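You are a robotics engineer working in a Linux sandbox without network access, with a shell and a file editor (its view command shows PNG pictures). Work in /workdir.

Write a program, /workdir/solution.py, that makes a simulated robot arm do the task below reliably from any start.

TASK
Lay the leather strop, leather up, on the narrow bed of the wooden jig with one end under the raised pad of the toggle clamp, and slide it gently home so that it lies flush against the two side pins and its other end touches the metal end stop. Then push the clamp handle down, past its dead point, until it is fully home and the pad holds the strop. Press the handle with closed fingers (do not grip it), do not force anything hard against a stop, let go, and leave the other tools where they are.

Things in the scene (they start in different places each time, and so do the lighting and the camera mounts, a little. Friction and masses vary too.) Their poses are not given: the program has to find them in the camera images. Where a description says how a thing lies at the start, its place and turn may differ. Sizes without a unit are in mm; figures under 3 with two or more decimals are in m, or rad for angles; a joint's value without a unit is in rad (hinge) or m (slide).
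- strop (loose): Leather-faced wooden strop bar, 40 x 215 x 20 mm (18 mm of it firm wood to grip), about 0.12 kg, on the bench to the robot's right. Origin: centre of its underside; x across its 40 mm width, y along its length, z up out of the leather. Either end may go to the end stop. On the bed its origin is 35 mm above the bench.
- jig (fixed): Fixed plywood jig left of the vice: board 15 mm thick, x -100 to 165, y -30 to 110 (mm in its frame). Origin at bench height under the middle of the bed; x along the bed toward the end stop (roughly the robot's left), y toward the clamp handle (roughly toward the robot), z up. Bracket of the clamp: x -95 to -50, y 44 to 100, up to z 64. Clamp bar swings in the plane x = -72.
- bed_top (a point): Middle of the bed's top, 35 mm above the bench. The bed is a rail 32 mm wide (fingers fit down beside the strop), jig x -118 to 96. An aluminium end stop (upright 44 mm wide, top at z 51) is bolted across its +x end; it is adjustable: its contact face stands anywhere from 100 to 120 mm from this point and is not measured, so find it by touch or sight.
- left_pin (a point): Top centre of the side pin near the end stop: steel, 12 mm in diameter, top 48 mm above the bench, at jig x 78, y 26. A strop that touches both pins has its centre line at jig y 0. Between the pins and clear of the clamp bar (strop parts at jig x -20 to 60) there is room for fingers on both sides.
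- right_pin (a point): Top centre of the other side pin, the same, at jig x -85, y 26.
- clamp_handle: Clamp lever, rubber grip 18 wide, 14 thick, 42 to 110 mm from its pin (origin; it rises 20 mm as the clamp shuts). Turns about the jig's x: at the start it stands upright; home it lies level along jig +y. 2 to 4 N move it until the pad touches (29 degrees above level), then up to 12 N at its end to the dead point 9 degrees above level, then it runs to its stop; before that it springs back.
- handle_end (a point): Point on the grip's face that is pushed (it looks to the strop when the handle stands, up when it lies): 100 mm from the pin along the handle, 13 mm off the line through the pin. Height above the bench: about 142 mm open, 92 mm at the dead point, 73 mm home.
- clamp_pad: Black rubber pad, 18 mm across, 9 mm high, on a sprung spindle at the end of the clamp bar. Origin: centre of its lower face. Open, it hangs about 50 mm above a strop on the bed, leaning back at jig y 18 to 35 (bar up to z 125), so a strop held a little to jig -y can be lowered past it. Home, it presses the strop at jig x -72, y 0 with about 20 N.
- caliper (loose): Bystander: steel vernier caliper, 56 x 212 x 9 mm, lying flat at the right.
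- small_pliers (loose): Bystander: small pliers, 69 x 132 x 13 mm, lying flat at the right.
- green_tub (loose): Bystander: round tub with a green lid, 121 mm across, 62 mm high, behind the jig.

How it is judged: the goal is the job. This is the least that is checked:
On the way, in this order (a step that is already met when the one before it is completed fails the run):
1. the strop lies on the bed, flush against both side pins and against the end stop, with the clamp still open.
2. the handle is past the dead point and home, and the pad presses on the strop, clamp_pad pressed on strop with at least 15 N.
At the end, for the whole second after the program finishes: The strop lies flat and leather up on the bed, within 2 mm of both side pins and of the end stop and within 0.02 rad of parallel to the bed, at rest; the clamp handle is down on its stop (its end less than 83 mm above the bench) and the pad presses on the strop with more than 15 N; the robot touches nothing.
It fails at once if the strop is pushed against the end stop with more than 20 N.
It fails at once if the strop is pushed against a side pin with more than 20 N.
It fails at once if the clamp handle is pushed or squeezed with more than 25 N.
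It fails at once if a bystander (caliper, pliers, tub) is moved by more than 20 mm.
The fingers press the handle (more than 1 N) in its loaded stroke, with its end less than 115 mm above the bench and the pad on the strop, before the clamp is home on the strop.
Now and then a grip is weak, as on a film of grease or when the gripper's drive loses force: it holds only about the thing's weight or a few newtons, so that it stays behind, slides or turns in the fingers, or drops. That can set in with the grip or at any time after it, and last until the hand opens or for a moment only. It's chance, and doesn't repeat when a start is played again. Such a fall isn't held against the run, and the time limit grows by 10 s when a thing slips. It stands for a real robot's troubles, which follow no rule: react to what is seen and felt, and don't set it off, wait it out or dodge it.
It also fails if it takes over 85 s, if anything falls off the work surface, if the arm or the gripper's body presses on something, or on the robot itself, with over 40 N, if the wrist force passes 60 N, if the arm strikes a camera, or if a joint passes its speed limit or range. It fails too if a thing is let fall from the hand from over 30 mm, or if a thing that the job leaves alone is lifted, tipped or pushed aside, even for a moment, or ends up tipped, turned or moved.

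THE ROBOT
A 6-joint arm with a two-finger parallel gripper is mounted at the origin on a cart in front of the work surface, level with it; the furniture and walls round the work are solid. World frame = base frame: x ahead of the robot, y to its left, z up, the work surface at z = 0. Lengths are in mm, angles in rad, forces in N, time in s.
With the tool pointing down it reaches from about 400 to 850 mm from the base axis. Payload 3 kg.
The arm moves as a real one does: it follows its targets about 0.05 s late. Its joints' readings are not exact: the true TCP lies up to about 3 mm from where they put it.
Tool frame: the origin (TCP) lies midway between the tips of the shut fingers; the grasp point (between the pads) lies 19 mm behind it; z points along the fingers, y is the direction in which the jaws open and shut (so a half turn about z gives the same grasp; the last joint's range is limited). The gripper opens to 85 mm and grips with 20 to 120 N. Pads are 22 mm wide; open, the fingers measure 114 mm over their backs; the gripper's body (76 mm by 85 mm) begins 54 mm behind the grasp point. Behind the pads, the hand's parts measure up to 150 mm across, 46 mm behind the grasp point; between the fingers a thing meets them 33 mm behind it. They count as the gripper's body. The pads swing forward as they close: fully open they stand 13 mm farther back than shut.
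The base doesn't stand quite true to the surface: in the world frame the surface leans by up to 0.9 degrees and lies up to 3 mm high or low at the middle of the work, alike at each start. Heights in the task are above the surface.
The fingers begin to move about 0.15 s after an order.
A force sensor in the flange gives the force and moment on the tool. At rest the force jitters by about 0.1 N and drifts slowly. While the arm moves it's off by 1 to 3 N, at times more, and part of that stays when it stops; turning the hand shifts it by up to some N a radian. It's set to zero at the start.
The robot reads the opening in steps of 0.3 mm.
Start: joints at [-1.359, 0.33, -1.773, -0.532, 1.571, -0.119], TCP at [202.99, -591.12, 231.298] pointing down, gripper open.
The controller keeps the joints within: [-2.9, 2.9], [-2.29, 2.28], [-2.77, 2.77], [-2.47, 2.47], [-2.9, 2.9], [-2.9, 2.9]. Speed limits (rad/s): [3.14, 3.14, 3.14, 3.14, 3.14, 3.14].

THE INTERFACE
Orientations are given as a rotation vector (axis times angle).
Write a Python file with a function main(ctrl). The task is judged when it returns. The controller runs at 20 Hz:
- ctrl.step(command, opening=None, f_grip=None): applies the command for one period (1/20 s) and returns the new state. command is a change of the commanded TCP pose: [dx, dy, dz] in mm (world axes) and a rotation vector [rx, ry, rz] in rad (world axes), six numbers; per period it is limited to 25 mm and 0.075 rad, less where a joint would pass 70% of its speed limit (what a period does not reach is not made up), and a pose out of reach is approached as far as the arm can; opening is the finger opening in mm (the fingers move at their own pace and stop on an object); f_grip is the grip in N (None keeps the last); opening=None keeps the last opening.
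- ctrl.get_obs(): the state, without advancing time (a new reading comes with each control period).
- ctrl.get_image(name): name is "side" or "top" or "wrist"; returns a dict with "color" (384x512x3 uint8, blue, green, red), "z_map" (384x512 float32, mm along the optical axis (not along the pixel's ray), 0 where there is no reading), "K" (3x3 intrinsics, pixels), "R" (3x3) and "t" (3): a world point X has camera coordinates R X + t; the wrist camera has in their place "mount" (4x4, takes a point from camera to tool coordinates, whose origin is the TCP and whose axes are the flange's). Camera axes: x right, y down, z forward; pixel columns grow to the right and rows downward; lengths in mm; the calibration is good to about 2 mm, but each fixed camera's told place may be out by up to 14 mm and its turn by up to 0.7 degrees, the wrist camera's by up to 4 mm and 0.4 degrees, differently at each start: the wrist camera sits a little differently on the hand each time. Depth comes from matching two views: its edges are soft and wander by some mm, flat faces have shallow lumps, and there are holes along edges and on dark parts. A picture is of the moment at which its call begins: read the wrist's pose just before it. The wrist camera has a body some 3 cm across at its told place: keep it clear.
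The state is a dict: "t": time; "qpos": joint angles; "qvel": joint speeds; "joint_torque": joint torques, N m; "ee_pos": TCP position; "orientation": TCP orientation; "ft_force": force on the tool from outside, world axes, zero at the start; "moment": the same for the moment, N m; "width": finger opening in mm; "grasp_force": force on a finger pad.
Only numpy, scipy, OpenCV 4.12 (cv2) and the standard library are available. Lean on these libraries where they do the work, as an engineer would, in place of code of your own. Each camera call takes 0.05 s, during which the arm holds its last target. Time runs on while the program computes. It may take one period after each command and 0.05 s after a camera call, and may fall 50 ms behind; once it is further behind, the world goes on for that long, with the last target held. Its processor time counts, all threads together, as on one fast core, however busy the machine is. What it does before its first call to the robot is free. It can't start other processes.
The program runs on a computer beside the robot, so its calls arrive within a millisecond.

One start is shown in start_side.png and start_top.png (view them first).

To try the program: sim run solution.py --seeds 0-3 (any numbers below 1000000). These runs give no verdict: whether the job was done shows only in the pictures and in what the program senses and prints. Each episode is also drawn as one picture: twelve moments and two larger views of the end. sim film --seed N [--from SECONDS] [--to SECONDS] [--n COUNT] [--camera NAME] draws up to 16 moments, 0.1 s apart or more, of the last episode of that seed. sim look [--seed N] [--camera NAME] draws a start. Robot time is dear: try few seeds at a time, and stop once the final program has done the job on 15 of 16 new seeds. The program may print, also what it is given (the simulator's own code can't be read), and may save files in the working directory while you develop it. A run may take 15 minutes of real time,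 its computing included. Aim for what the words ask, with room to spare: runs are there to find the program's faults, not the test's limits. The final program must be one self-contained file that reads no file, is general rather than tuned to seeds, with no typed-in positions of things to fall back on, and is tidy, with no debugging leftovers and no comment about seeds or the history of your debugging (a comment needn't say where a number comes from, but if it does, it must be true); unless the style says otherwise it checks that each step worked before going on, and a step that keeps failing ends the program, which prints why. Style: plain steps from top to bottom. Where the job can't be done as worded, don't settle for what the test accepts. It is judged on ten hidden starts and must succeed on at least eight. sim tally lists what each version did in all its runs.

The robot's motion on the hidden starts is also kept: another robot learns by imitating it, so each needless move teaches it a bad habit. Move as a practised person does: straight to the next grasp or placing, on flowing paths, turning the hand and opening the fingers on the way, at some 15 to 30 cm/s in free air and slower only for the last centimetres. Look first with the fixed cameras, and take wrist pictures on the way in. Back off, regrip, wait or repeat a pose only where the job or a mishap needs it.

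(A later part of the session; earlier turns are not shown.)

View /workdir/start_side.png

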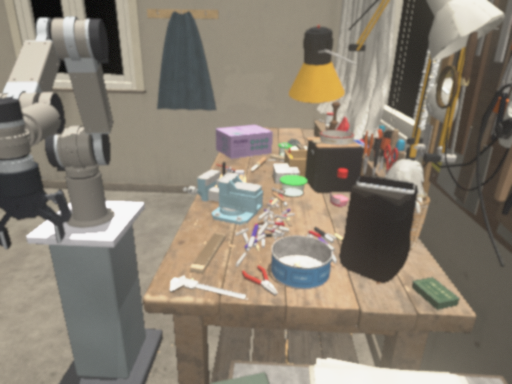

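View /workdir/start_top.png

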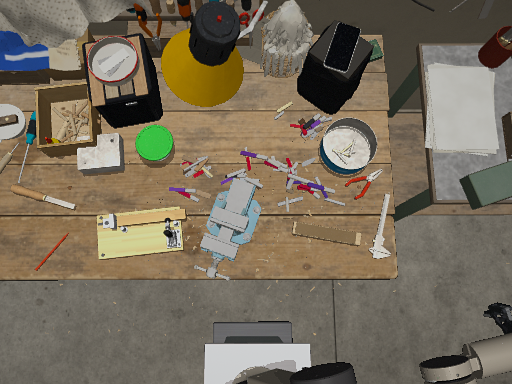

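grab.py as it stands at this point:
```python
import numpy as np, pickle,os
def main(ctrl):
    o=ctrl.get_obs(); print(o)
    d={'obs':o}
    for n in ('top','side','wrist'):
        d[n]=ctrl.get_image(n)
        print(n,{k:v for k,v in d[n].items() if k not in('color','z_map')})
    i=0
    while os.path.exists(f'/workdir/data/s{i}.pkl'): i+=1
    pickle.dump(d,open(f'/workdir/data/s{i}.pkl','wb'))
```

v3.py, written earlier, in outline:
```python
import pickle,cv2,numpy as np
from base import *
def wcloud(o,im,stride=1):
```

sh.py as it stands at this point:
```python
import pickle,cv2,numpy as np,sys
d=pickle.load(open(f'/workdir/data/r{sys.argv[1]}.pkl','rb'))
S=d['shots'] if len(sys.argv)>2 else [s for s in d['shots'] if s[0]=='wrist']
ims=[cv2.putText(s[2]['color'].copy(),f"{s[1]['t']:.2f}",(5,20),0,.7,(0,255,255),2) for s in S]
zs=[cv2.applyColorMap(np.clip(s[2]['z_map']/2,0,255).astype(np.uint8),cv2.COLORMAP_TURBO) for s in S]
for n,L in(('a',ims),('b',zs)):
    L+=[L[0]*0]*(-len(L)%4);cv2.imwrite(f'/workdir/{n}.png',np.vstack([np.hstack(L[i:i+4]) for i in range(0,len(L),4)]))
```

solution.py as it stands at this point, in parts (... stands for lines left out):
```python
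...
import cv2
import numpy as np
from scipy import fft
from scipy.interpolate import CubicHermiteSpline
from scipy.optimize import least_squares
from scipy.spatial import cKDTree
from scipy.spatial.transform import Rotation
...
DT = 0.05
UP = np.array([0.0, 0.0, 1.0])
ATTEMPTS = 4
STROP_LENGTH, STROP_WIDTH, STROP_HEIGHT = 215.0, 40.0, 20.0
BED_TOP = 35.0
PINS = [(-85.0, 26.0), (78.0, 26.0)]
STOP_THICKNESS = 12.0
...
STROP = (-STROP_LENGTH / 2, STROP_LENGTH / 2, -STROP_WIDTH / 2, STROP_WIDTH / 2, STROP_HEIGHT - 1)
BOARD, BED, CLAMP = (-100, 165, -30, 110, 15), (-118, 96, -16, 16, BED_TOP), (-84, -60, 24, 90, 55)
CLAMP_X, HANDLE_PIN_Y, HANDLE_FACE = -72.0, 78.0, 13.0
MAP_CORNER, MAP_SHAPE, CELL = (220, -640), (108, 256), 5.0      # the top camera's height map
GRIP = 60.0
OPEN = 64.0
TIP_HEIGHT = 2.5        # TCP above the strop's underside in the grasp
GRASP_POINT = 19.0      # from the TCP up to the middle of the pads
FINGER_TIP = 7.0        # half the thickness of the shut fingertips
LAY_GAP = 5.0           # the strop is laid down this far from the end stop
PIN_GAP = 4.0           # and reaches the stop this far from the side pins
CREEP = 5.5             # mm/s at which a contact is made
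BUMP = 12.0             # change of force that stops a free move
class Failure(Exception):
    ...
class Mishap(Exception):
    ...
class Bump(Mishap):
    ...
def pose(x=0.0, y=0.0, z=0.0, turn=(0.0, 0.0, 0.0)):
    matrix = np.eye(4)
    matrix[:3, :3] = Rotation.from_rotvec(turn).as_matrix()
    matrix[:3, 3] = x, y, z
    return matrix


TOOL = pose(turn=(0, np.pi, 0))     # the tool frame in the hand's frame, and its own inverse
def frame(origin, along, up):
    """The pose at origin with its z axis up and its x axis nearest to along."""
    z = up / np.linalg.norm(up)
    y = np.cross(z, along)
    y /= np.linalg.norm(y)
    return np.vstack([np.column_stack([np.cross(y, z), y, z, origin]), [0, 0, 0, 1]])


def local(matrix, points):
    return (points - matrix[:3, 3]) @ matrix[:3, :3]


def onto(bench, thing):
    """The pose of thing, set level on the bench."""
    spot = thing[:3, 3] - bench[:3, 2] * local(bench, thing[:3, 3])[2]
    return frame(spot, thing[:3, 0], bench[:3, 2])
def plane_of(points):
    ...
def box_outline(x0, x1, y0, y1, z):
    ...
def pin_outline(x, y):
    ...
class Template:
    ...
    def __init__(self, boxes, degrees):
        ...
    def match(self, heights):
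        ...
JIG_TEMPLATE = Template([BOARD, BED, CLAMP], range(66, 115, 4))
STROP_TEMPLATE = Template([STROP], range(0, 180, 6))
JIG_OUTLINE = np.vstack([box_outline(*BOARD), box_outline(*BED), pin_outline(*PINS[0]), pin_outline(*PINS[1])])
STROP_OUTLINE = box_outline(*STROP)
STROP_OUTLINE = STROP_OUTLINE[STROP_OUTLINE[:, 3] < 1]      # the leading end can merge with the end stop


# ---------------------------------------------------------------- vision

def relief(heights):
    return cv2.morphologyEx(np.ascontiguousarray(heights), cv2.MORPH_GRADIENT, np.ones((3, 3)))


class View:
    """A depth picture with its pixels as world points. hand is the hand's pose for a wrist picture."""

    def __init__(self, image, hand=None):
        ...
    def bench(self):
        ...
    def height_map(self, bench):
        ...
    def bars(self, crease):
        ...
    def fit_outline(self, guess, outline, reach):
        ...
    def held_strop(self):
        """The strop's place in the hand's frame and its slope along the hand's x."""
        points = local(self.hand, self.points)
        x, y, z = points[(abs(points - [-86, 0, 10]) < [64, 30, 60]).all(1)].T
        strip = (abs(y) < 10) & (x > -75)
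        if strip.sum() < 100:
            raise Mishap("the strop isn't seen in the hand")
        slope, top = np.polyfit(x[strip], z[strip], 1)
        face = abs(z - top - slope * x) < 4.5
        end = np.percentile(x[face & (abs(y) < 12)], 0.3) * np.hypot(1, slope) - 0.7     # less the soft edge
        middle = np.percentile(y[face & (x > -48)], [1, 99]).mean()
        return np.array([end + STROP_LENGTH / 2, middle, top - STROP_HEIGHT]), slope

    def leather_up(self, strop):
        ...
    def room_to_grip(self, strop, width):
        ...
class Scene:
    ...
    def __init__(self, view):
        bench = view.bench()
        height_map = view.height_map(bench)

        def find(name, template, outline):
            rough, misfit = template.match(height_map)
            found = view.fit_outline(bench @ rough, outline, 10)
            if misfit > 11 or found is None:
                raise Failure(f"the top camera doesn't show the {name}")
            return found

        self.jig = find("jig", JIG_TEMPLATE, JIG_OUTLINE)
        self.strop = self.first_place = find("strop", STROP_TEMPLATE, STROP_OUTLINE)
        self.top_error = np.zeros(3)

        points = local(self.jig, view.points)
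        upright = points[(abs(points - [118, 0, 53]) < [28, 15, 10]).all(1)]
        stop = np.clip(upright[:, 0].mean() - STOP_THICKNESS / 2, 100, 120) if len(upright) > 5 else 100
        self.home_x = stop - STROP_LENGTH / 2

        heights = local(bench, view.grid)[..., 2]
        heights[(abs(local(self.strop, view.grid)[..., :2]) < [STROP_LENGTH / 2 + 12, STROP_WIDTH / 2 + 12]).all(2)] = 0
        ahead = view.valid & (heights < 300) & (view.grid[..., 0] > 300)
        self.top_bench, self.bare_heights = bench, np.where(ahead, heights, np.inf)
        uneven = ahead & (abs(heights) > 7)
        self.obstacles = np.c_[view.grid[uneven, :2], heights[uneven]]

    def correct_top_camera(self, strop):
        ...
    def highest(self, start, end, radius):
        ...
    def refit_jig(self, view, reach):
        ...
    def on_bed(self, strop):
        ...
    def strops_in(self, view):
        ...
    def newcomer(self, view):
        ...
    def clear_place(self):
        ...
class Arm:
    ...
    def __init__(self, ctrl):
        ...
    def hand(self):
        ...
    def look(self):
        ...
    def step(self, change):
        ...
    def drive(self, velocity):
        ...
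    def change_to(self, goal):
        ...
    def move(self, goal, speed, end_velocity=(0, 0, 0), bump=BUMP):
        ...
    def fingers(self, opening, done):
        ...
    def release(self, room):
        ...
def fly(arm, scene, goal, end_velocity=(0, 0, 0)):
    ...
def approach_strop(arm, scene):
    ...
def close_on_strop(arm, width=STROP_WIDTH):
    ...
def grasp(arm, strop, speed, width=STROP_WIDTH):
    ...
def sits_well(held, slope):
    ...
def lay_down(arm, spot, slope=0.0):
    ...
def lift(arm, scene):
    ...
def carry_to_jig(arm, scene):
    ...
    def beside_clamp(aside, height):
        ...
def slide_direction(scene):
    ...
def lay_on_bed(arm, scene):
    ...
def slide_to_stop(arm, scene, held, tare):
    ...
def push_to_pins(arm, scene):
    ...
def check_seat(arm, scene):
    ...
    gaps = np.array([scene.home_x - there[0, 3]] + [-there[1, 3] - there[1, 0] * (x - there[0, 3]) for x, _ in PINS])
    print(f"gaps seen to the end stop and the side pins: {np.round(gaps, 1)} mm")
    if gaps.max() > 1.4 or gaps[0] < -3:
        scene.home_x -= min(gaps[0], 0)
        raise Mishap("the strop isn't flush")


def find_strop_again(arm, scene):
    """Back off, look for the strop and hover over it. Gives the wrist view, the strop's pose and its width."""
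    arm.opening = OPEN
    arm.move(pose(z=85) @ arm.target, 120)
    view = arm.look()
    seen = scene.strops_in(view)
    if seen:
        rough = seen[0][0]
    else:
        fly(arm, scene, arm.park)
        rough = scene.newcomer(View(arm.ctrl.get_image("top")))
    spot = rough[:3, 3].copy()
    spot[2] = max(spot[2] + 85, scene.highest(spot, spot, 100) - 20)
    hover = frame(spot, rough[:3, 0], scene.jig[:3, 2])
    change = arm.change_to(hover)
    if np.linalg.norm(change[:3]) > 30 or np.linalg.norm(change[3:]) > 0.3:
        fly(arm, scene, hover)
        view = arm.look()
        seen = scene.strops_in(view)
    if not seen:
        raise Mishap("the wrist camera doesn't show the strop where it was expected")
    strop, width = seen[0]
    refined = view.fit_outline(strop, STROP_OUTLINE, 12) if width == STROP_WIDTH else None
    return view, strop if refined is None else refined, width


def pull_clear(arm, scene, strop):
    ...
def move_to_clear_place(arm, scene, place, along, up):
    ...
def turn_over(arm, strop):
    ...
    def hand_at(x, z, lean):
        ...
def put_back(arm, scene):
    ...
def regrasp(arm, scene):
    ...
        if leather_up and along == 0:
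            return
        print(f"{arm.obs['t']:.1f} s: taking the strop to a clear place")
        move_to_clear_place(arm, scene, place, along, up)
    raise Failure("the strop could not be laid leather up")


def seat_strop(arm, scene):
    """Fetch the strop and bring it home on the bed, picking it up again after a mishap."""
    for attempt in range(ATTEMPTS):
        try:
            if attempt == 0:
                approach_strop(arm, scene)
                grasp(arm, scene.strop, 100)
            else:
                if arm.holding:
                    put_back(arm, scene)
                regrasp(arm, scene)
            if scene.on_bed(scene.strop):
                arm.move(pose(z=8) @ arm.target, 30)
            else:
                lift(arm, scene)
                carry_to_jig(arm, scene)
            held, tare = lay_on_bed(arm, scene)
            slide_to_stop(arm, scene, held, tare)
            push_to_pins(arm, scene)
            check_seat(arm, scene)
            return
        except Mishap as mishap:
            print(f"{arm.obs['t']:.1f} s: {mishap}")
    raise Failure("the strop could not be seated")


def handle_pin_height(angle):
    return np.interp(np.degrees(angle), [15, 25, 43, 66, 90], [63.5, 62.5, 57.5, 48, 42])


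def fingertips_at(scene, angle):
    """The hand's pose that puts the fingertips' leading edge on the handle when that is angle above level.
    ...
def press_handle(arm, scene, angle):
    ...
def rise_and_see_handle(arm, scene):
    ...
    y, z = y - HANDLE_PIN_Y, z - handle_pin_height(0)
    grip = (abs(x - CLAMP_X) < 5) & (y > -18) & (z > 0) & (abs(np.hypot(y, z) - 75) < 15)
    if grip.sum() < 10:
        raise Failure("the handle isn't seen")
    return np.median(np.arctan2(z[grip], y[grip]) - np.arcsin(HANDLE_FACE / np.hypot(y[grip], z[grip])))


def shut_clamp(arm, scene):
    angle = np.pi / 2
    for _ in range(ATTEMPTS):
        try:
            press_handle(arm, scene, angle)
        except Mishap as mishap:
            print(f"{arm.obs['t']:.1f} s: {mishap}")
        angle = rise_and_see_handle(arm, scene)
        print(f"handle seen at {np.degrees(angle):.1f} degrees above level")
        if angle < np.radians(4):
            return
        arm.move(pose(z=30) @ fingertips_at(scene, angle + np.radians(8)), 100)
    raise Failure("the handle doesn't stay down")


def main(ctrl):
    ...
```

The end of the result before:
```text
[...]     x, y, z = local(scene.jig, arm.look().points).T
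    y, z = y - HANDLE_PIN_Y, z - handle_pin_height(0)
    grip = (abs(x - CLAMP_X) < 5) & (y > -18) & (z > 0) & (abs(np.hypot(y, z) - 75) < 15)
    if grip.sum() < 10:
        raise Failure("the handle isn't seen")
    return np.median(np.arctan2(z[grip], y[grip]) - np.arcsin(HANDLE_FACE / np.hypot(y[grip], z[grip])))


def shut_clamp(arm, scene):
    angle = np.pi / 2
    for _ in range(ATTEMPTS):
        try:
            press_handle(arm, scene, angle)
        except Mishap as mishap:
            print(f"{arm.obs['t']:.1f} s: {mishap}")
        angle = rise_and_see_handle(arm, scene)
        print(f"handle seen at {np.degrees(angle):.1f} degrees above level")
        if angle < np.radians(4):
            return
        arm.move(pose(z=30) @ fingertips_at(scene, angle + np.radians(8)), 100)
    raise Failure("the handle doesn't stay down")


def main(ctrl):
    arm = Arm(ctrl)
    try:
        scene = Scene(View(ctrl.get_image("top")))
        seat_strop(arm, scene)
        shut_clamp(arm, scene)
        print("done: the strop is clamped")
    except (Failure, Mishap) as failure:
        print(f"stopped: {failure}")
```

```bash
cd /workdir; python3 - <<'E'
s=open('solution.py').read()
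def rep(a,b):
    global s
    assert s.count(a)==1,a
    s=s.replace(a,b)
def cut(a,b):
    global s
    i=s.index(a);j=s.index(b,i);t=s[i:j];s=s[:i]+s[j:];return t
recovery=cut('def find_strop_again','def seat_strop')
seat=cut('def seat_strop','def handle_pin_height')
shut=cut('def shut_clamp','def main')
bar='# '+'-'*64+' '
rep(bar+'steps',bar+'seating the strop')
rep('def handle_pin_height',bar+'shutting the clamp\n\ndef handle_pin_height')
rep('def main',bar+'getting the strop back after a mishap\n\n'+recovery+bar+'the job\n\n'+seat+shut+'def main')
rep('def shut_clamp(arm, scene):\n','def shut_clamp(arm, scene):\n    """Press the handle home, and press it again if it springs back."""\n')
rep('''        end = np.percentile(x[face & (abs(y) < 12)], 0.3) * np.hypot(1, slope) - 0.7     # less the soft edge
        middle = np.percentile(y[face & (x > -48)], [1, 99]).mean()
''','''        near_fingers = face & (x > -48)
        if not (near_fingers & strip).any():
            raise Mishap("the strop isn't seen in the hand")
        end = np.percentile(x[face & (abs(y) < 12)], 0.3) * np.hypot(1, slope) - 0.7     # less the soft edge
        middle = np.percentile(y[near_fingers], [1, 99]).mean()
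''')
rep('''        heights[(abs(local(self.strop, view.grid)[..., :2]) < [STROP_LENGTH / 2 + 12, STROP_WIDTH / 2 + 12]).all(2)] = 0
''','''        from_strop = abs(local(self.strop, view.grid)[..., :2]) - [STROP_LENGTH / 2, STROP_WIDTH / 2]
        heights[(from_strop < 12).all(2)] = 0
''')
rep("        self.top_error = np.zeros(3)\n\n","        self.top_error = np.zeros(3)\n\n        # Where along the bed the strop's middle is when its end touches the stop.\n")
rep("        heights = local(bench, view.grid)[..., 2]\n","        # What stands on the bench besides the strop, and where the bench ends.\n        heights = local(bench, view.grid)[..., 2]\n")
rep("    return matrix\n\n\nTOOL","    return matrix\n\n\nTOOL")
rep("def local(matrix, points):\n",'def local(matrix, points):\n    """World points in the frame of matrix."""\n')
rep("def relief(heights):\n",'def relief(heights):\n    """The spread of heights round each pixel."""\n')
open('solution.py','w').write(s)
E
sed -n 315,505p solution.py
cat > insp.py <<'E'

_sc=shut_clamp
def shut_clamp(arm,scene):
    _sc(arm,scene);arm.opening=80;J=scene.jig;ims=[]
    arm.move(J@pose(60,120,135),150)
    for p in (J@pose(scene.home_x+107.5+78,12,75),J@pose(-85+78,12,110)):
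        arm.move(pose(z=40)@p,150);arm.move(p,100);arm.fingers(80,lambda o:o['qvel'].max()<1e-3)
        ims.append(cv2.resize(arm.ctrl.get_image('wrist')['color'][20:200,150:350],None,fx=4,fy=4,interpolation=cv2.INTER_CUBIC))
    import os;i=len([f for f in os.listdir('/workdir/data') if f.startswith('insp')])
    cv2.imwrite(f'/workdir/data/insp{i}.png',np.hstack(ims))
E
cat solution.py insp.py > d.py; for s in 114 15; do sim run d.py --seeds $s; done; python3 -c "
import cv2,numpy as np;cv2.imwrite('a.png',np.vstack([cv2.imread(f'data/insp{i}.png') for i in (0,1)]))"
```

View /workdir/a.png

```text
        heights[(from_strop < 12).all(2)] = 0
        ahead = view.valid & (heights < 300) & (view.grid[..., 0] > 300)
        self.top_bench, self.bare_heights = bench, np.where(ahead, heights, np.inf)
        uneven = ahead & (abs(heights) > 7)
        self.obstacles = np.c_[view.grid[uneven, :2], heights[uneven]]

    def correct_top_camera(self, strop):
        """Take the wrist camera's pose of the strop, and shift the rest by the error that it reveals."""
        self.top_error = self.strop[:3, 3] - strop[:3, 3]
        self.strop = self.first_place = strop
        self.jig[:3, 3] -= self.top_error
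        self.obstacles[:, :2] -= self.top_error[:2]

    def highest(self, start, end, radius):
        """The height of the tallest thing within radius of the way from start to end."""
        way = end[:2] - start[:2]
        spots = self.obstacles[:, :2] - start[:2]
        along = np.clip(spots @ way / (way @ way + 1e-9), 0, 1)
        near = np.linalg.norm(spots - np.outer(along, way), axis=1) < radius
        return self.obstacles[near, 2].max(initial=0)

    def refit_jig(self, view, reach):
        jig = view.fit_outline(onto(view.bench(), self.jig), JIG_OUTLINE, reach)
        if jig is None:
            raise Mishap("the wrist camera doesn't show the jig where it was expected")
        self.jig = jig

    def on_bed(self, strop):
        """Whether the strop lies on the bed near enough to be slid home."""
        there = np.linalg.inv(self.jig) @ strop
        return (abs(there[:3, 3] - [self.home_x - 8, -LAY_GAP, BED_TOP]) < [11, 8, 3]).all() and there[0, 0] > 0.995

    def strops_in(self, view):
        """The faces in a wrist view that may be the strop's, the one that looks most nearly up first.

        Each is given as (pose that the strop would have with the leather there, width of the face).
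        """
        bench, found = view.bench(), []
        for crease in (0.8, 0.4):
            for face, width in view.bars(crease):
                spots = [(face @ pose(x))[:3, 3] for x in (-80, -40, 0, 40, 80)]
                before = np.median([self.highest(spot, spot, 4) for spot in spots])
                if local(bench, face[:3, 3])[2] > max(before + 9, 15) and width > 14:
                    found.append((face @ pose(z=-STROP_HEIGHT), STROP_WIDTH if width > 29 else STROP_HEIGHT))
            if found:
                break
        return sorted(found, key=lambda strop: -strop[0][2, 2])

    def newcomer(self, view):
        """The rough pose of what stands out in a new top view above the bench as first seen without the strop."""
        heights = local(self.top_bench, view.grid)[..., 2]
        new = view.valid & (heights > np.maximum(self.bare_heights, 0) + 11) & (heights < 300)
        new = cv2.morphologyEx(new.astype(np.uint8), cv2.MORPH_CLOSE, np.ones((3, 3)))
        new = cv2.morphologyEx(new, cv2.MORPH_OPEN, np.ones((3, 3)))
        _, labels, stats, _ = cv2.connectedComponentsWithStats(new)
        areas = stats[1:, cv2.CC_STAT_AREA]
        if areas.max(initial=0) < 150:
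            raise Failure("the strop can't be found")
        points = view.grid[view.valid & (labels == areas.argmax() + 1)]
        return pose(*-self.top_error - UP * STROP_HEIGHT) @ plane_of(points)

    def clear_place(self):
        """A bare strip of bench near where the strop first lay, as far as can be from tall things."""
        place = frame(self.first_place[:3, 3], [0, 1, 0], self.first_place[:3, 2])
        shifts = np.mgrid[-120:121:10, -80:81:10].reshape(2, -1).T
        spots = place[:2, 3] + shifts @ place[:2, :2].T
        strips = spots[:, None] + np.linspace(-1, 1, 9)[:, None] * place[:2, 0] * STROP_LENGTH / 2
        beside_strip = cKDTree(self.obstacles[:, :2]).query(strips, k=[4])[0].min((1, 2)) - 45
        beside_hand = cKDTree(self.obstacles[self.obstacles[:, 2] > 90, :2]).query(spots)[0] - 220
        reach = np.linalg.norm(spots, axis=1) - 460
        return place @ pose(*shifts[np.minimum.reduce([beside_strip, beside_hand, reach]).argmax()])


# ---------------------------------------------------------------- motion

class Arm:
    """Keeps the commanded pose and velocity of the hand, so that one move flows into the next."""

    def __init__(self, ctrl):
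        self.ctrl = ctrl
        self.obs = ctrl.get_obs()
        self.target, self.park = self.hand(), self.hand()
        self.velocity = np.zeros(3)
        self.opening = OPEN
        self.holding = 0.0          # the width of what is gripped
        self.camera_shift = 0.0     # how far the wrist camera's told place is out along the jaws

    def hand(self):
        return pose(*self.obs["ee_pos"], self.obs["orientation"]) @ TOOL

    def look(self):
        self.obs = self.ctrl.get_obs()
        image = self.ctrl.get_image("wrist")
        image["mount"] = pose(y=-self.camera_shift) @ image["mount"]
        return View(image, self.hand())

    def step(self, change):
        self.obs = self.ctrl.step(change, self.opening, GRIP)
        self.target[:3, :3] = Rotation.from_rotvec(change[3:]).as_matrix() @ self.target[:3, :3]
        self.target[:3, 3] += change[:3]
        self.velocity = change[:3] / DT
        if self.holding and self.obs["width"] < self.holding - 8:
            self.holding = 0.0
            raise Mishap("the strop slipped out of the fingers")

    def drive(self, velocity):
        self.step(np.r_[velocity * DT, 0, 0, 0])

    def change_to(self, goal):
        turn = Rotation.from_matrix(goal[:3, :3] @ self.target[:3, :3].T).as_rotvec()
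        return np.r_[goal[:3, 3] - self.target[:3, 3], turn]

    def move(self, goal, speed, end_velocity=(0, 0, 0), bump=BUMP):
        """A smooth move at the given mean speed, from the present velocity to end_velocity."""
        change = self.change_to(goal)
        steps = round(max(np.linalg.norm(change[:3]) / speed, np.linalg.norm(change[3:]) / 0.8, 0.2) / DT)
        path = CubicHermiteSpline([0, steps * DT], [np.zeros(6), change],
                                  [np.r_[self.velocity, 0, 0, 0], np.r_[end_velocity, 0, 0, 0]])
        least = np.inf
        for increment in np.diff(path(np.arange(steps + 1) * DT), axis=0):
            self.step(increment)
            force = np.linalg.norm(self.obs["ft_force"])
            least = min(least, force)
            if force > least + bump:
                self.step(-np.r_[self.target[:3, 3] - self.obs["ee_pos"], 0, 0, 0])
                self.velocity = np.zeros(3)
                raise Bump("the hand bumped into something")
        self.velocity = np.array(end_velocity, float)

    def fingers(self, opening, done):
        """Order an opening and stand still until done(state), for a second at most."""
        self.opening = opening
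        for _ in range(20):
            self.drive(np.zeros(3))
            if done(self.obs):
                return

    def release(self, room):
        """Open the fingers by room and wait until they are clear of the strop."""
        width, self.holding = self.obs["width"], 0.0
        self.fingers(width + room, lambda obs: obs["width"] > width + min(room - 1, 6))


# ---------------------------------------------------------------- seating the strop

def fly(arm, scene, goal, end_velocity=(0, 0, 0)):
    """Move the hand to goal: directly if the way is clear, else over what stands in it."""
    start = arm.target[:3, 3]
    radius, margin = (200, 55) if arm.holding else (60, 30)
    clear = scene.highest(start, goal[:3, 3], radius) + margin
    if np.linalg.norm(start[:2] - goal[:2, 3]) > 40:
        if start[2] < clear:
            arm.move(pose(z=clear - start[2]) @ arm.target, 130)
        if goal[2, 3] < clear:
            arm.move(pose(z=clear - goal[2, 3]) @ goal, 190)
    arm.move(goal, min(220, 80 + np.linalg.norm(arm.change_to(goal)[:3]) / 2), end_velocity)


def approach_strop(arm, scene):
    """Fly to the strop and measure it with the wrist camera on the way down."""
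    fly(arm, scene, scene.strop @ pose(-15, 0, 115), scene.strop[:3, :3] @ [40, 0, -120])
    view = arm.look()
    strop = onto(view.bench(), scene.strop)
    for reach in (30, 4):
        strop = view.fit_outline(strop, STROP_OUTLINE, reach)
        if strop is None:
            raise Mishap("the wrist camera doesn't show the strop where it was expected")
    scene.correct_top_camera(strop)


def close_on_strop(arm, width=STROP_WIDTH):
    """Grip the strop where the hand is; a grip that feels weak is let go and taken anew."""
    for _ in range(3):
        arm.fingers(0, lambda obs: obs["grasp_force"] > 0.8 * GRIP or obs["width"] < width - 10)
        if abs(arm.obs["width"] - width) > 5:
            raise Mishap("the fingers didn't close on the strop")
        if arm.obs["grasp_force"] > 0.8 * GRIP:
            arm.holding = width
            return
        print(f"{arm.obs['t']:.1f} s: the grip is weak, taking it anew")
        arm.release(10)
    raise Mishap("the grip stays weak")


def grasp(arm, strop, speed, width=STROP_WIDTH):
    arm.move(strop @ pose(z=TIP_HEIGHT), speed)
    close_on_strop(arm, width)


def sits_well(held, slope):
    """Whether the strop is level enough in the hand and deep enough between the fingers."""
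seed 114: ran (24.3 s)
  peaks (forces smoothed over 0.04 s; joint_speed as a share of its limit): {'wrist_N': 13.32, 'joint_speed': 0.37}
  printed:
    gaps seen to the end stop and the side pins: [ 0.  -0.4 -0.7] mm
    handle seen at -2.5 degrees above level
    done: the strop is clamped
seed 114 drawn, picture: /workdir/pics/film_62_114.png
1 run
seed 15: ran (24.8 s)
  peaks (forces smoothed over 0.04 s; joint_speed as a share of its limit): {'wrist_N': 9.86, 'joint_speed': 0.28}
  printed:
    gaps seen to the end stop and the side pins: [-0.  -0.4 -0.7] mm
    handle seen at -1.7 degrees above level
    done: the strop is clamped
seed 15 drawn, picture: /workdir/pics/film_63_15.png
1 run
```

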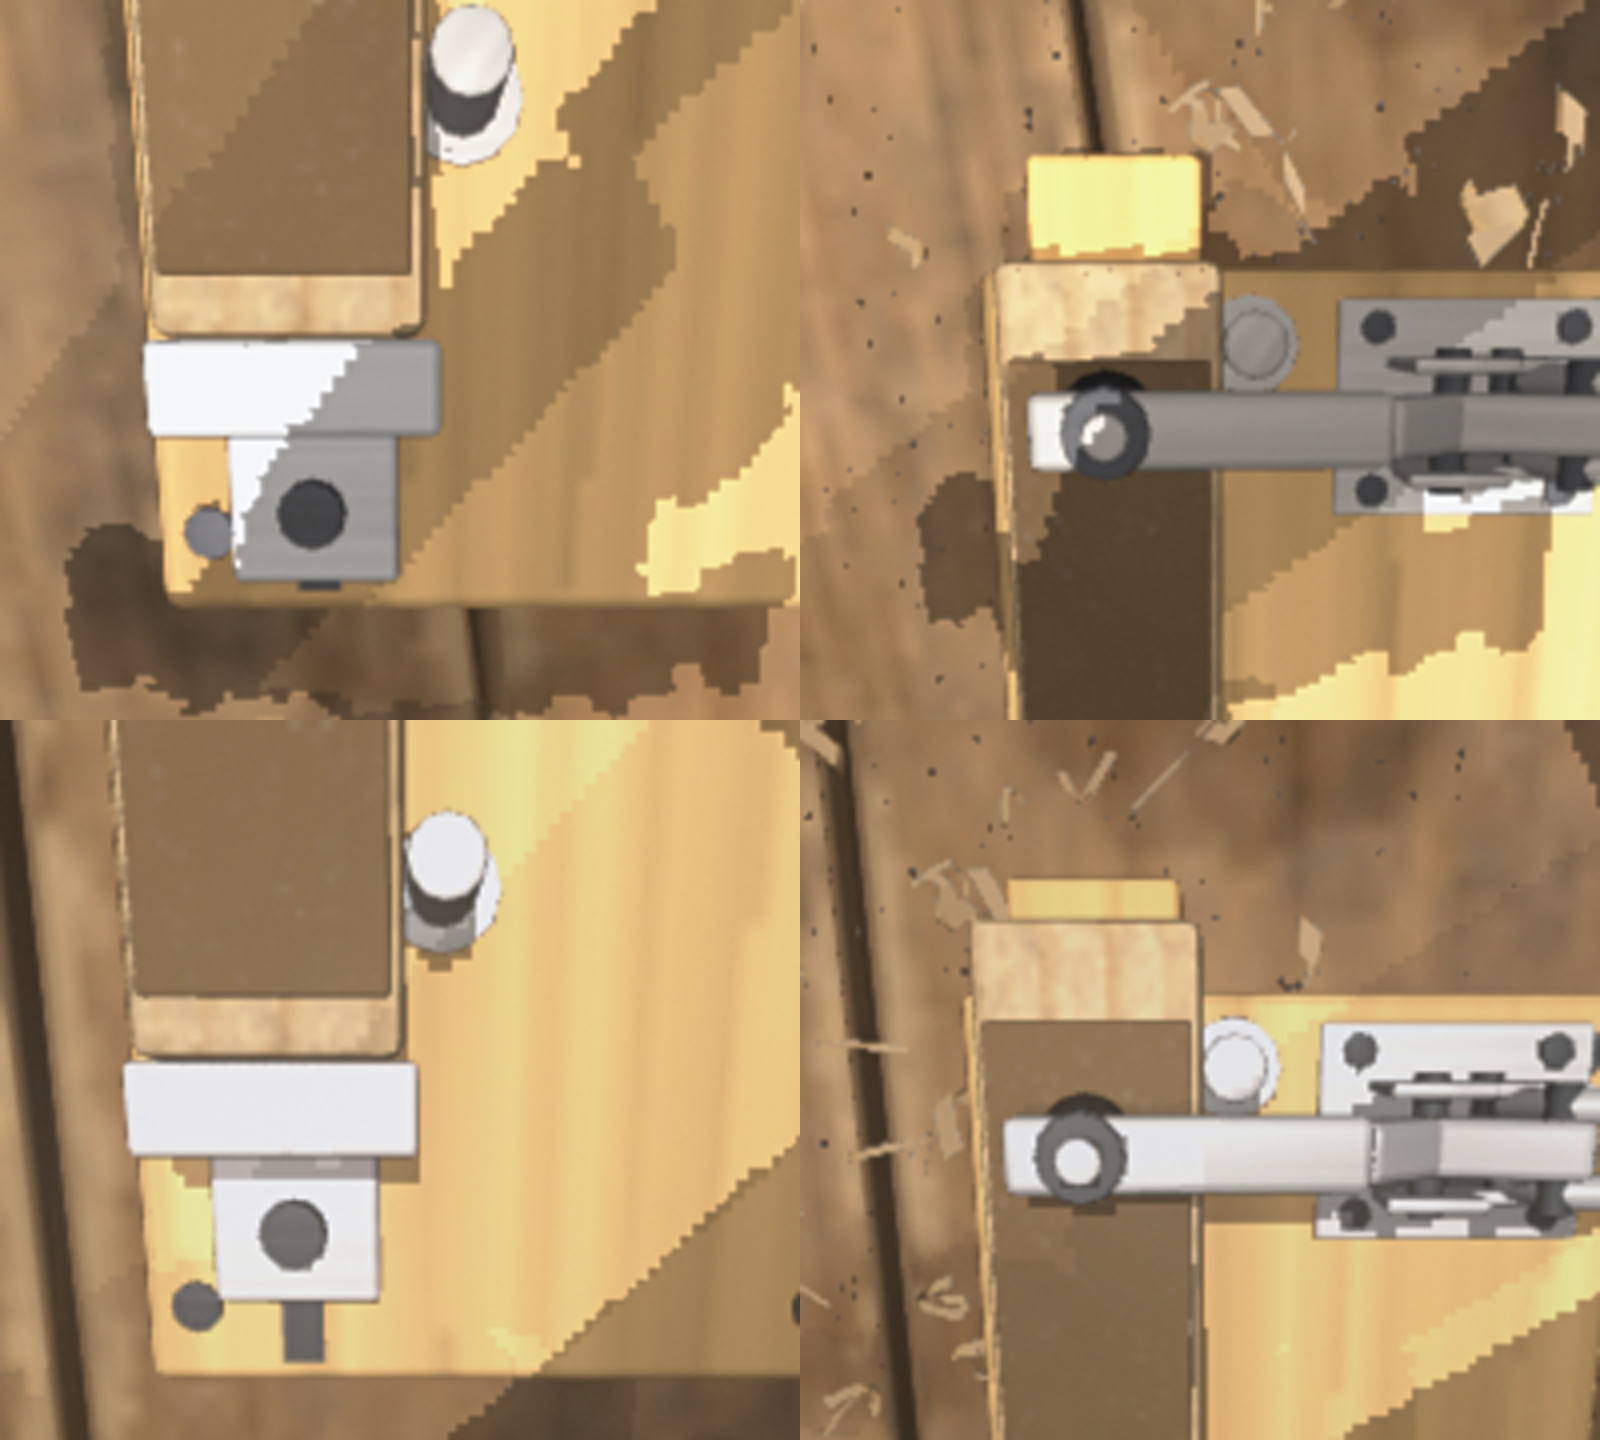

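```bash
cd /workdir; sim run solution.py --seeds 200-207 | grep -v 'drawn\|printed'
```

```text
seed 200: ran (18.9 s)
  peaks (forces smoothed over 0.04 s; joint_speed as a share of its limit): {'wrist_N': 9.47, 'joint_speed': 0.24}
    gaps seen to the end stop and the side pins: [ 0.  -0.4 -0.6] mm
    handle seen at -1.9 degrees above level
    done: the strop is clamped
seed 201: ran (19.05 s)
  peaks (forces smoothed over 0.04 s; joint_speed as a share of its limit): {'wrist_N': 8.33, 'joint_speed': 0.37}
    gaps seen to the end stop and the side pins: [ 0.1 -0.3 -0.6] mm
    handle seen at -2.9 degrees above level
    done: the strop is clamped
seed 202: ran (19.0 s)
  peaks (forces smoothed over 0.04 s; joint_speed as a share of its limit): {'wrist_N': 9.91, 'joint_speed': 0.3}
    gaps seen to the end stop and the side pins: [ 0.1 -0.4 -0.7] mm
    handle seen at -2.6 degrees above level
    done: the strop is clamped
seed 203: ran (19.0 s)
  peaks (forces smoothed over 0.04 s; joint_speed as a share of its limit): {'wrist_N': 9.3, 'joint_speed': 0.3}
    gaps seen to the end stop and the side pins: [ 0.6 -0.5 -0.6] mm
    handle seen at -2.4 degrees above level
    done: the strop is clamped
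seed 204: ran (19.2 s)
  peaks (forces smoothed over 0.04 s; joint_speed as a share of its limit): {'wrist_N': 9.22, 'joint_speed': 0.27}
    gaps seen to the end stop and the side pins: [-0.7 -0.9 -1. ] mm
    handle seen at -2.0 degrees above level
    done: the strop is clamped
seed 205: ran (19.4 s)
  peaks (forces smoothed over 0.04 s; joint_speed as a share of its limit): {'wrist_N': 10.92, 'joint_speed': 0.35}
    gaps seen to the end stop and the side pins: [-0.9 -0.7 -0.7] mm
    handle seen at -2.6 degrees above level
    done: the strop is clamped
seed 206: ran (25.5 s)
  peaks (forces smoothed over 0.04 s; joint_speed as a share of its limit): {'wrist_N': 11.08, 'joint_speed': 0.27}
    4.3 s: the strop slipped out of the fingers
    7.5 s: the strop slipped out of the fingers
    gaps seen to the end stop and the side pins: [-0.2 -0.7 -0.9] mm
    handle seen at -2.3 degrees above level
    done: the strop is clamped
seed 207: ran (19.1 s)
  peaks (forces smoothed over 0.04 s; joint_speed as a share of its limit): {'wrist_N': 11.82, 'joint_speed': 0.35}
    gaps seen to the end stop and the side pins: [ 0.  -0.8 -1. ] mm
    handle seen at -2.4 degrees above level
    done: the strop is clamped
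8 run
```

```bash
cd /workdir; sim run solution.py --seeds 208-215 | grep -v 'printed'; ls pics | grep _206
```

```text
seed 208: ran (18.9 s)
  peaks (forces smoothed over 0.04 s; joint_speed as a share of its limit): {'wrist_N': 8.92, 'joint_speed': 0.29}
    gaps seen to the end stop and the side pins: [-0.1 -0.6 -0.5] mm
    handle seen at -2.7 degrees above level
    done: the strop is clamped
seed 209: ran (36.4 s)
  peaks (forces smoothed over 0.04 s; joint_speed as a share of its limit): {'wrist_N': 25.87, 'joint_speed': 0.38}
    8.7 s: the strop has slipped in the fingers, regripping it on the bed
    12.2 s: the end stop wasn't felt
    13.6 s: the side pins weren't felt
    16.5 s: the strop slipped out of the fingers
    20.0 s: the strop slipped out of the fingers
    gaps seen to the end stop and the side pins: [ 0.5 -0.5 -0.5] mm
    handle seen at -2.6 degrees above level
    done: the strop is clamped
seed 210: ran (36.55 s)
  peaks (forces smoothed over 0.04 s; joint_speed as a share of its limit): {'wrist_N': 34.14, 'joint_speed': 0.26}
    8.7 s: the strop has slipped in the fingers, regripping it on the bed
    12.2 s: the end stop wasn't felt
    13.6 s: the side pins weren't felt
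    16.4 s: the strop slipped out of the fingers
    19.9 s: the strop slipped out of the fingers
    gaps seen to the end stop and the side pins: [ 0.  -0.5 -0.6] mm
    handle seen at -2.4 degrees above level
    done: the strop is clamped
seed 211: ran (19.65 s)
  peaks (forces smoothed over 0.04 s; joint_speed as a share of its limit): {'wrist_N': 11.08, 'joint_speed': 0.29}
    gaps seen to the end stop and the side pins: [-0.3 -0.9 -0.9] mm
    handle seen at -2.3 degrees above level
    done: the strop is clamped
seed 212: ran (19.15 s)
  peaks (forces smoothed over 0.04 s; joint_speed as a share of its limit): {'wrist_N': 11.18, 'joint_speed': 0.38}
    gaps seen to the end stop and the side pins: [-0.3 -0.8 -0.8] mm
    handle seen at -1.9 degrees above level
    done: the strop is clamped
seed 213: ran (23.15 s)
  peaks (forces smoothed over 0.04 s; joint_speed as a share of its limit): {'wrist_N': 10.95, 'joint_speed': 0.25}
    4.0 s: the strop slipped out of the fingers
    gaps seen to the end stop and the side pins: [ 0.  -0.7 -0.8] mm
    handle seen at -2.7 degrees above level
    done: the strop is clamped
seed 214: ran (19.5 s)
  peaks (forces smoothed over 0.04 s; joint_speed as a share of its limit): {'wrist_N': 11.46, 'joint_speed': 0.34}
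    gaps seen to the end stop and the side pins: [-0.4 -0.4 -1. ] mm
    handle seen at -2.7 degrees above level
    done: the strop is clamped
seed 215: ran (25.9 s)
  peaks (forces smoothed over 0.04 s; joint_speed as a share of its limit): {'wrist_N': 10.38, 'joint_speed': 0.29}
    4.1 s: the strop slipped out of the fingers
    7.5 s: the strop slipped out of the fingers
    gaps seen to the end stop and the side pins: [-0.5 -0.6 -0.4] mm
    handle seen at -1.6 degrees above level
    done: the strop is clamped
seed 208 drawn, picture: /workdir/pics/film_79_208.png
seed 209 drawn, picture: /workdir/pics/film_79_209.png
seed 210 drawn, picture: /workdir/pics/film_79_210.png
seed 211 drawn, picture: /workdir/pics/film_79_211.png
seed 212 drawn, picture: /workdir/pics/film_79_212.png
seed 213 drawn, picture: /workdir/pics/film_79_213.png
seed 214 drawn, picture: /workdir/pics/film_79_214.png
seed 215 drawn, picture: /workdir/pics/film_79_215.png
8 run
film_71_206.png
```

```bash
cd /workdir; sim film --seed 210 --from 6.5 --to 14 --n 16 --camera wrist; sim film --seed 215 --from 3 --to 10.5 --n 16 --camera wrist
```

```text
picture: /workdir/pics/part_2_210.png
picture: /workdir/pics/part_3_215.png
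```

View /workdir/pics/part_2_210.png

View /workdir/pics/part_3_215.png

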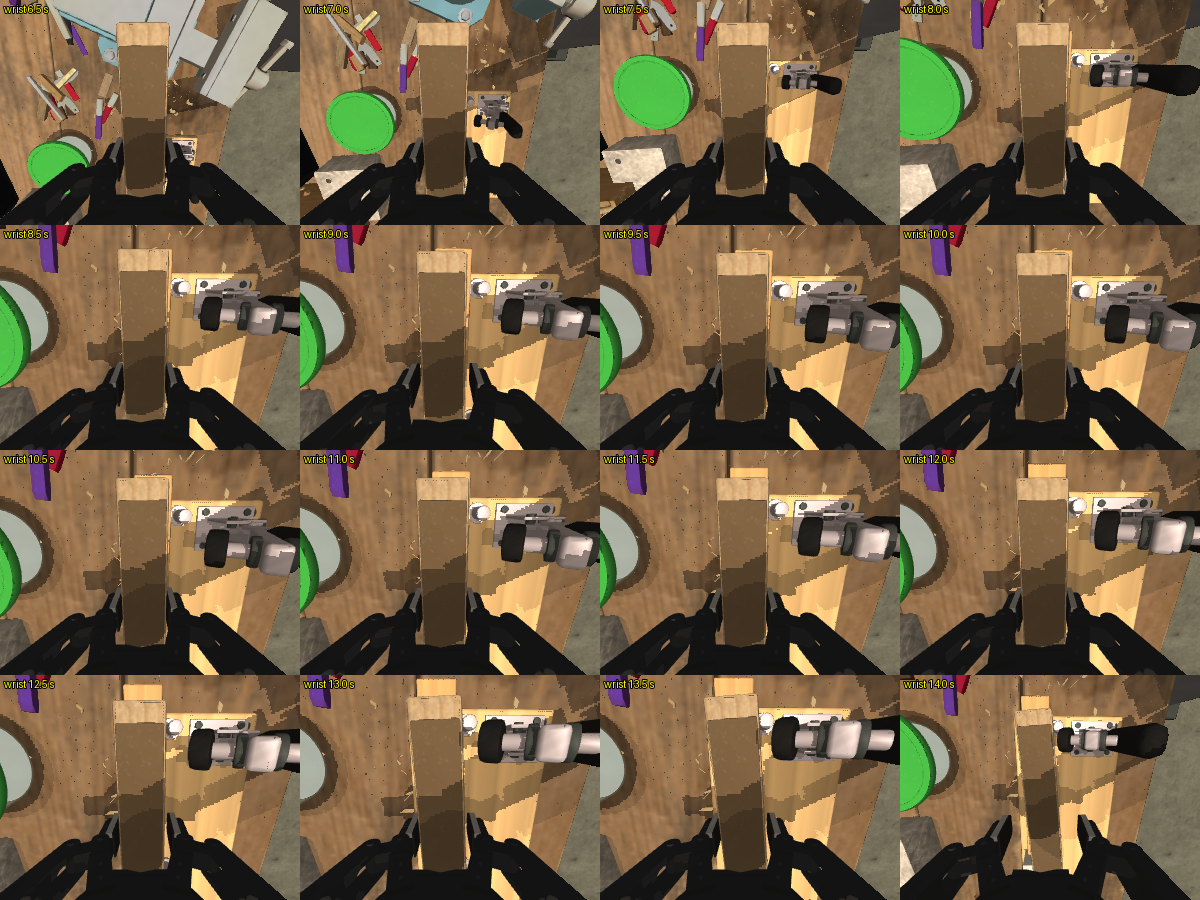

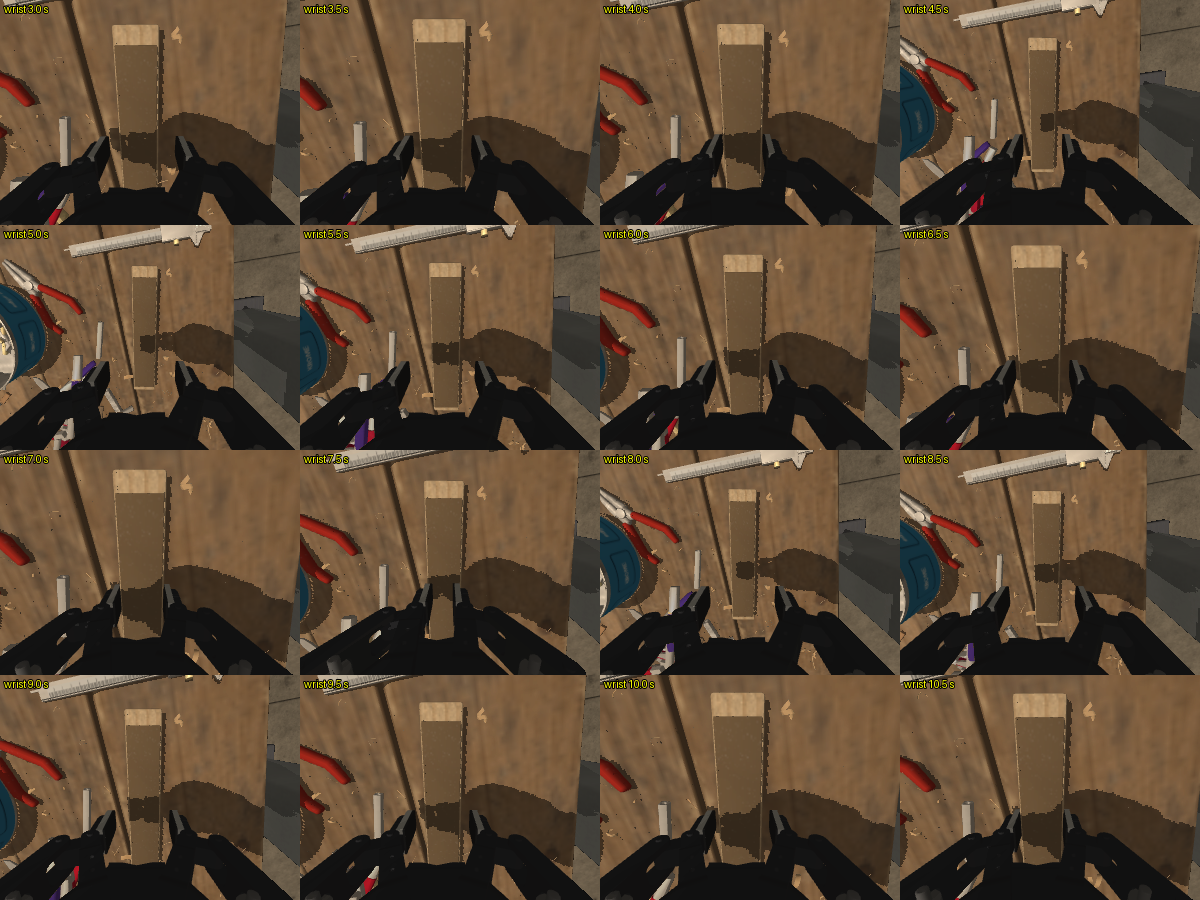

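```bash
cd /workdir; sim run grab.py --seeds 209 | tail -1; sim run grab.py --seeds 210 | tail -1; cat > t15.py <<'E'
from solution import *
import pickle,glob
from v3 import scat
np.set_printoptions(precision=1,suppress=True,linewidth=200)
out=[]
for f in ['s32','s33','s0','s1']:
    im=pickle.load(open(f'data/{f}.pkl','rb'))['top'];v=View(im);sc=Scene(v);P=local(sc.jig,v.points);print(f,sc.home_x+107.5,sc.jig[:3,3])
    m=abs(P[:,1])<15;m2=P[:,2]>-10
    out.append(np.hstack([scat(P[m,0],P[m,2],P[m,1],(-140,180),(-10,110),(-15,15),2.8),scat(P[m2,0],P[m2,1],P[m2,2],(-140,180),(-45,75),(0,55),2.8)]))
cv2.imwrite('b.png',np.vstack(out))
E
python3 t15.py
```

View /workdir/b.png

```text
1 run
1 run
s32 117.59084403210251 [533.5 370.   -6.5]
s33 103.0884283126737 [517.9 346.2 -11.9]
s0 111.40716114376008 [501.6 323.1   1.8]
s1 101.75585896843204 [464.  340.4   5. ]
```

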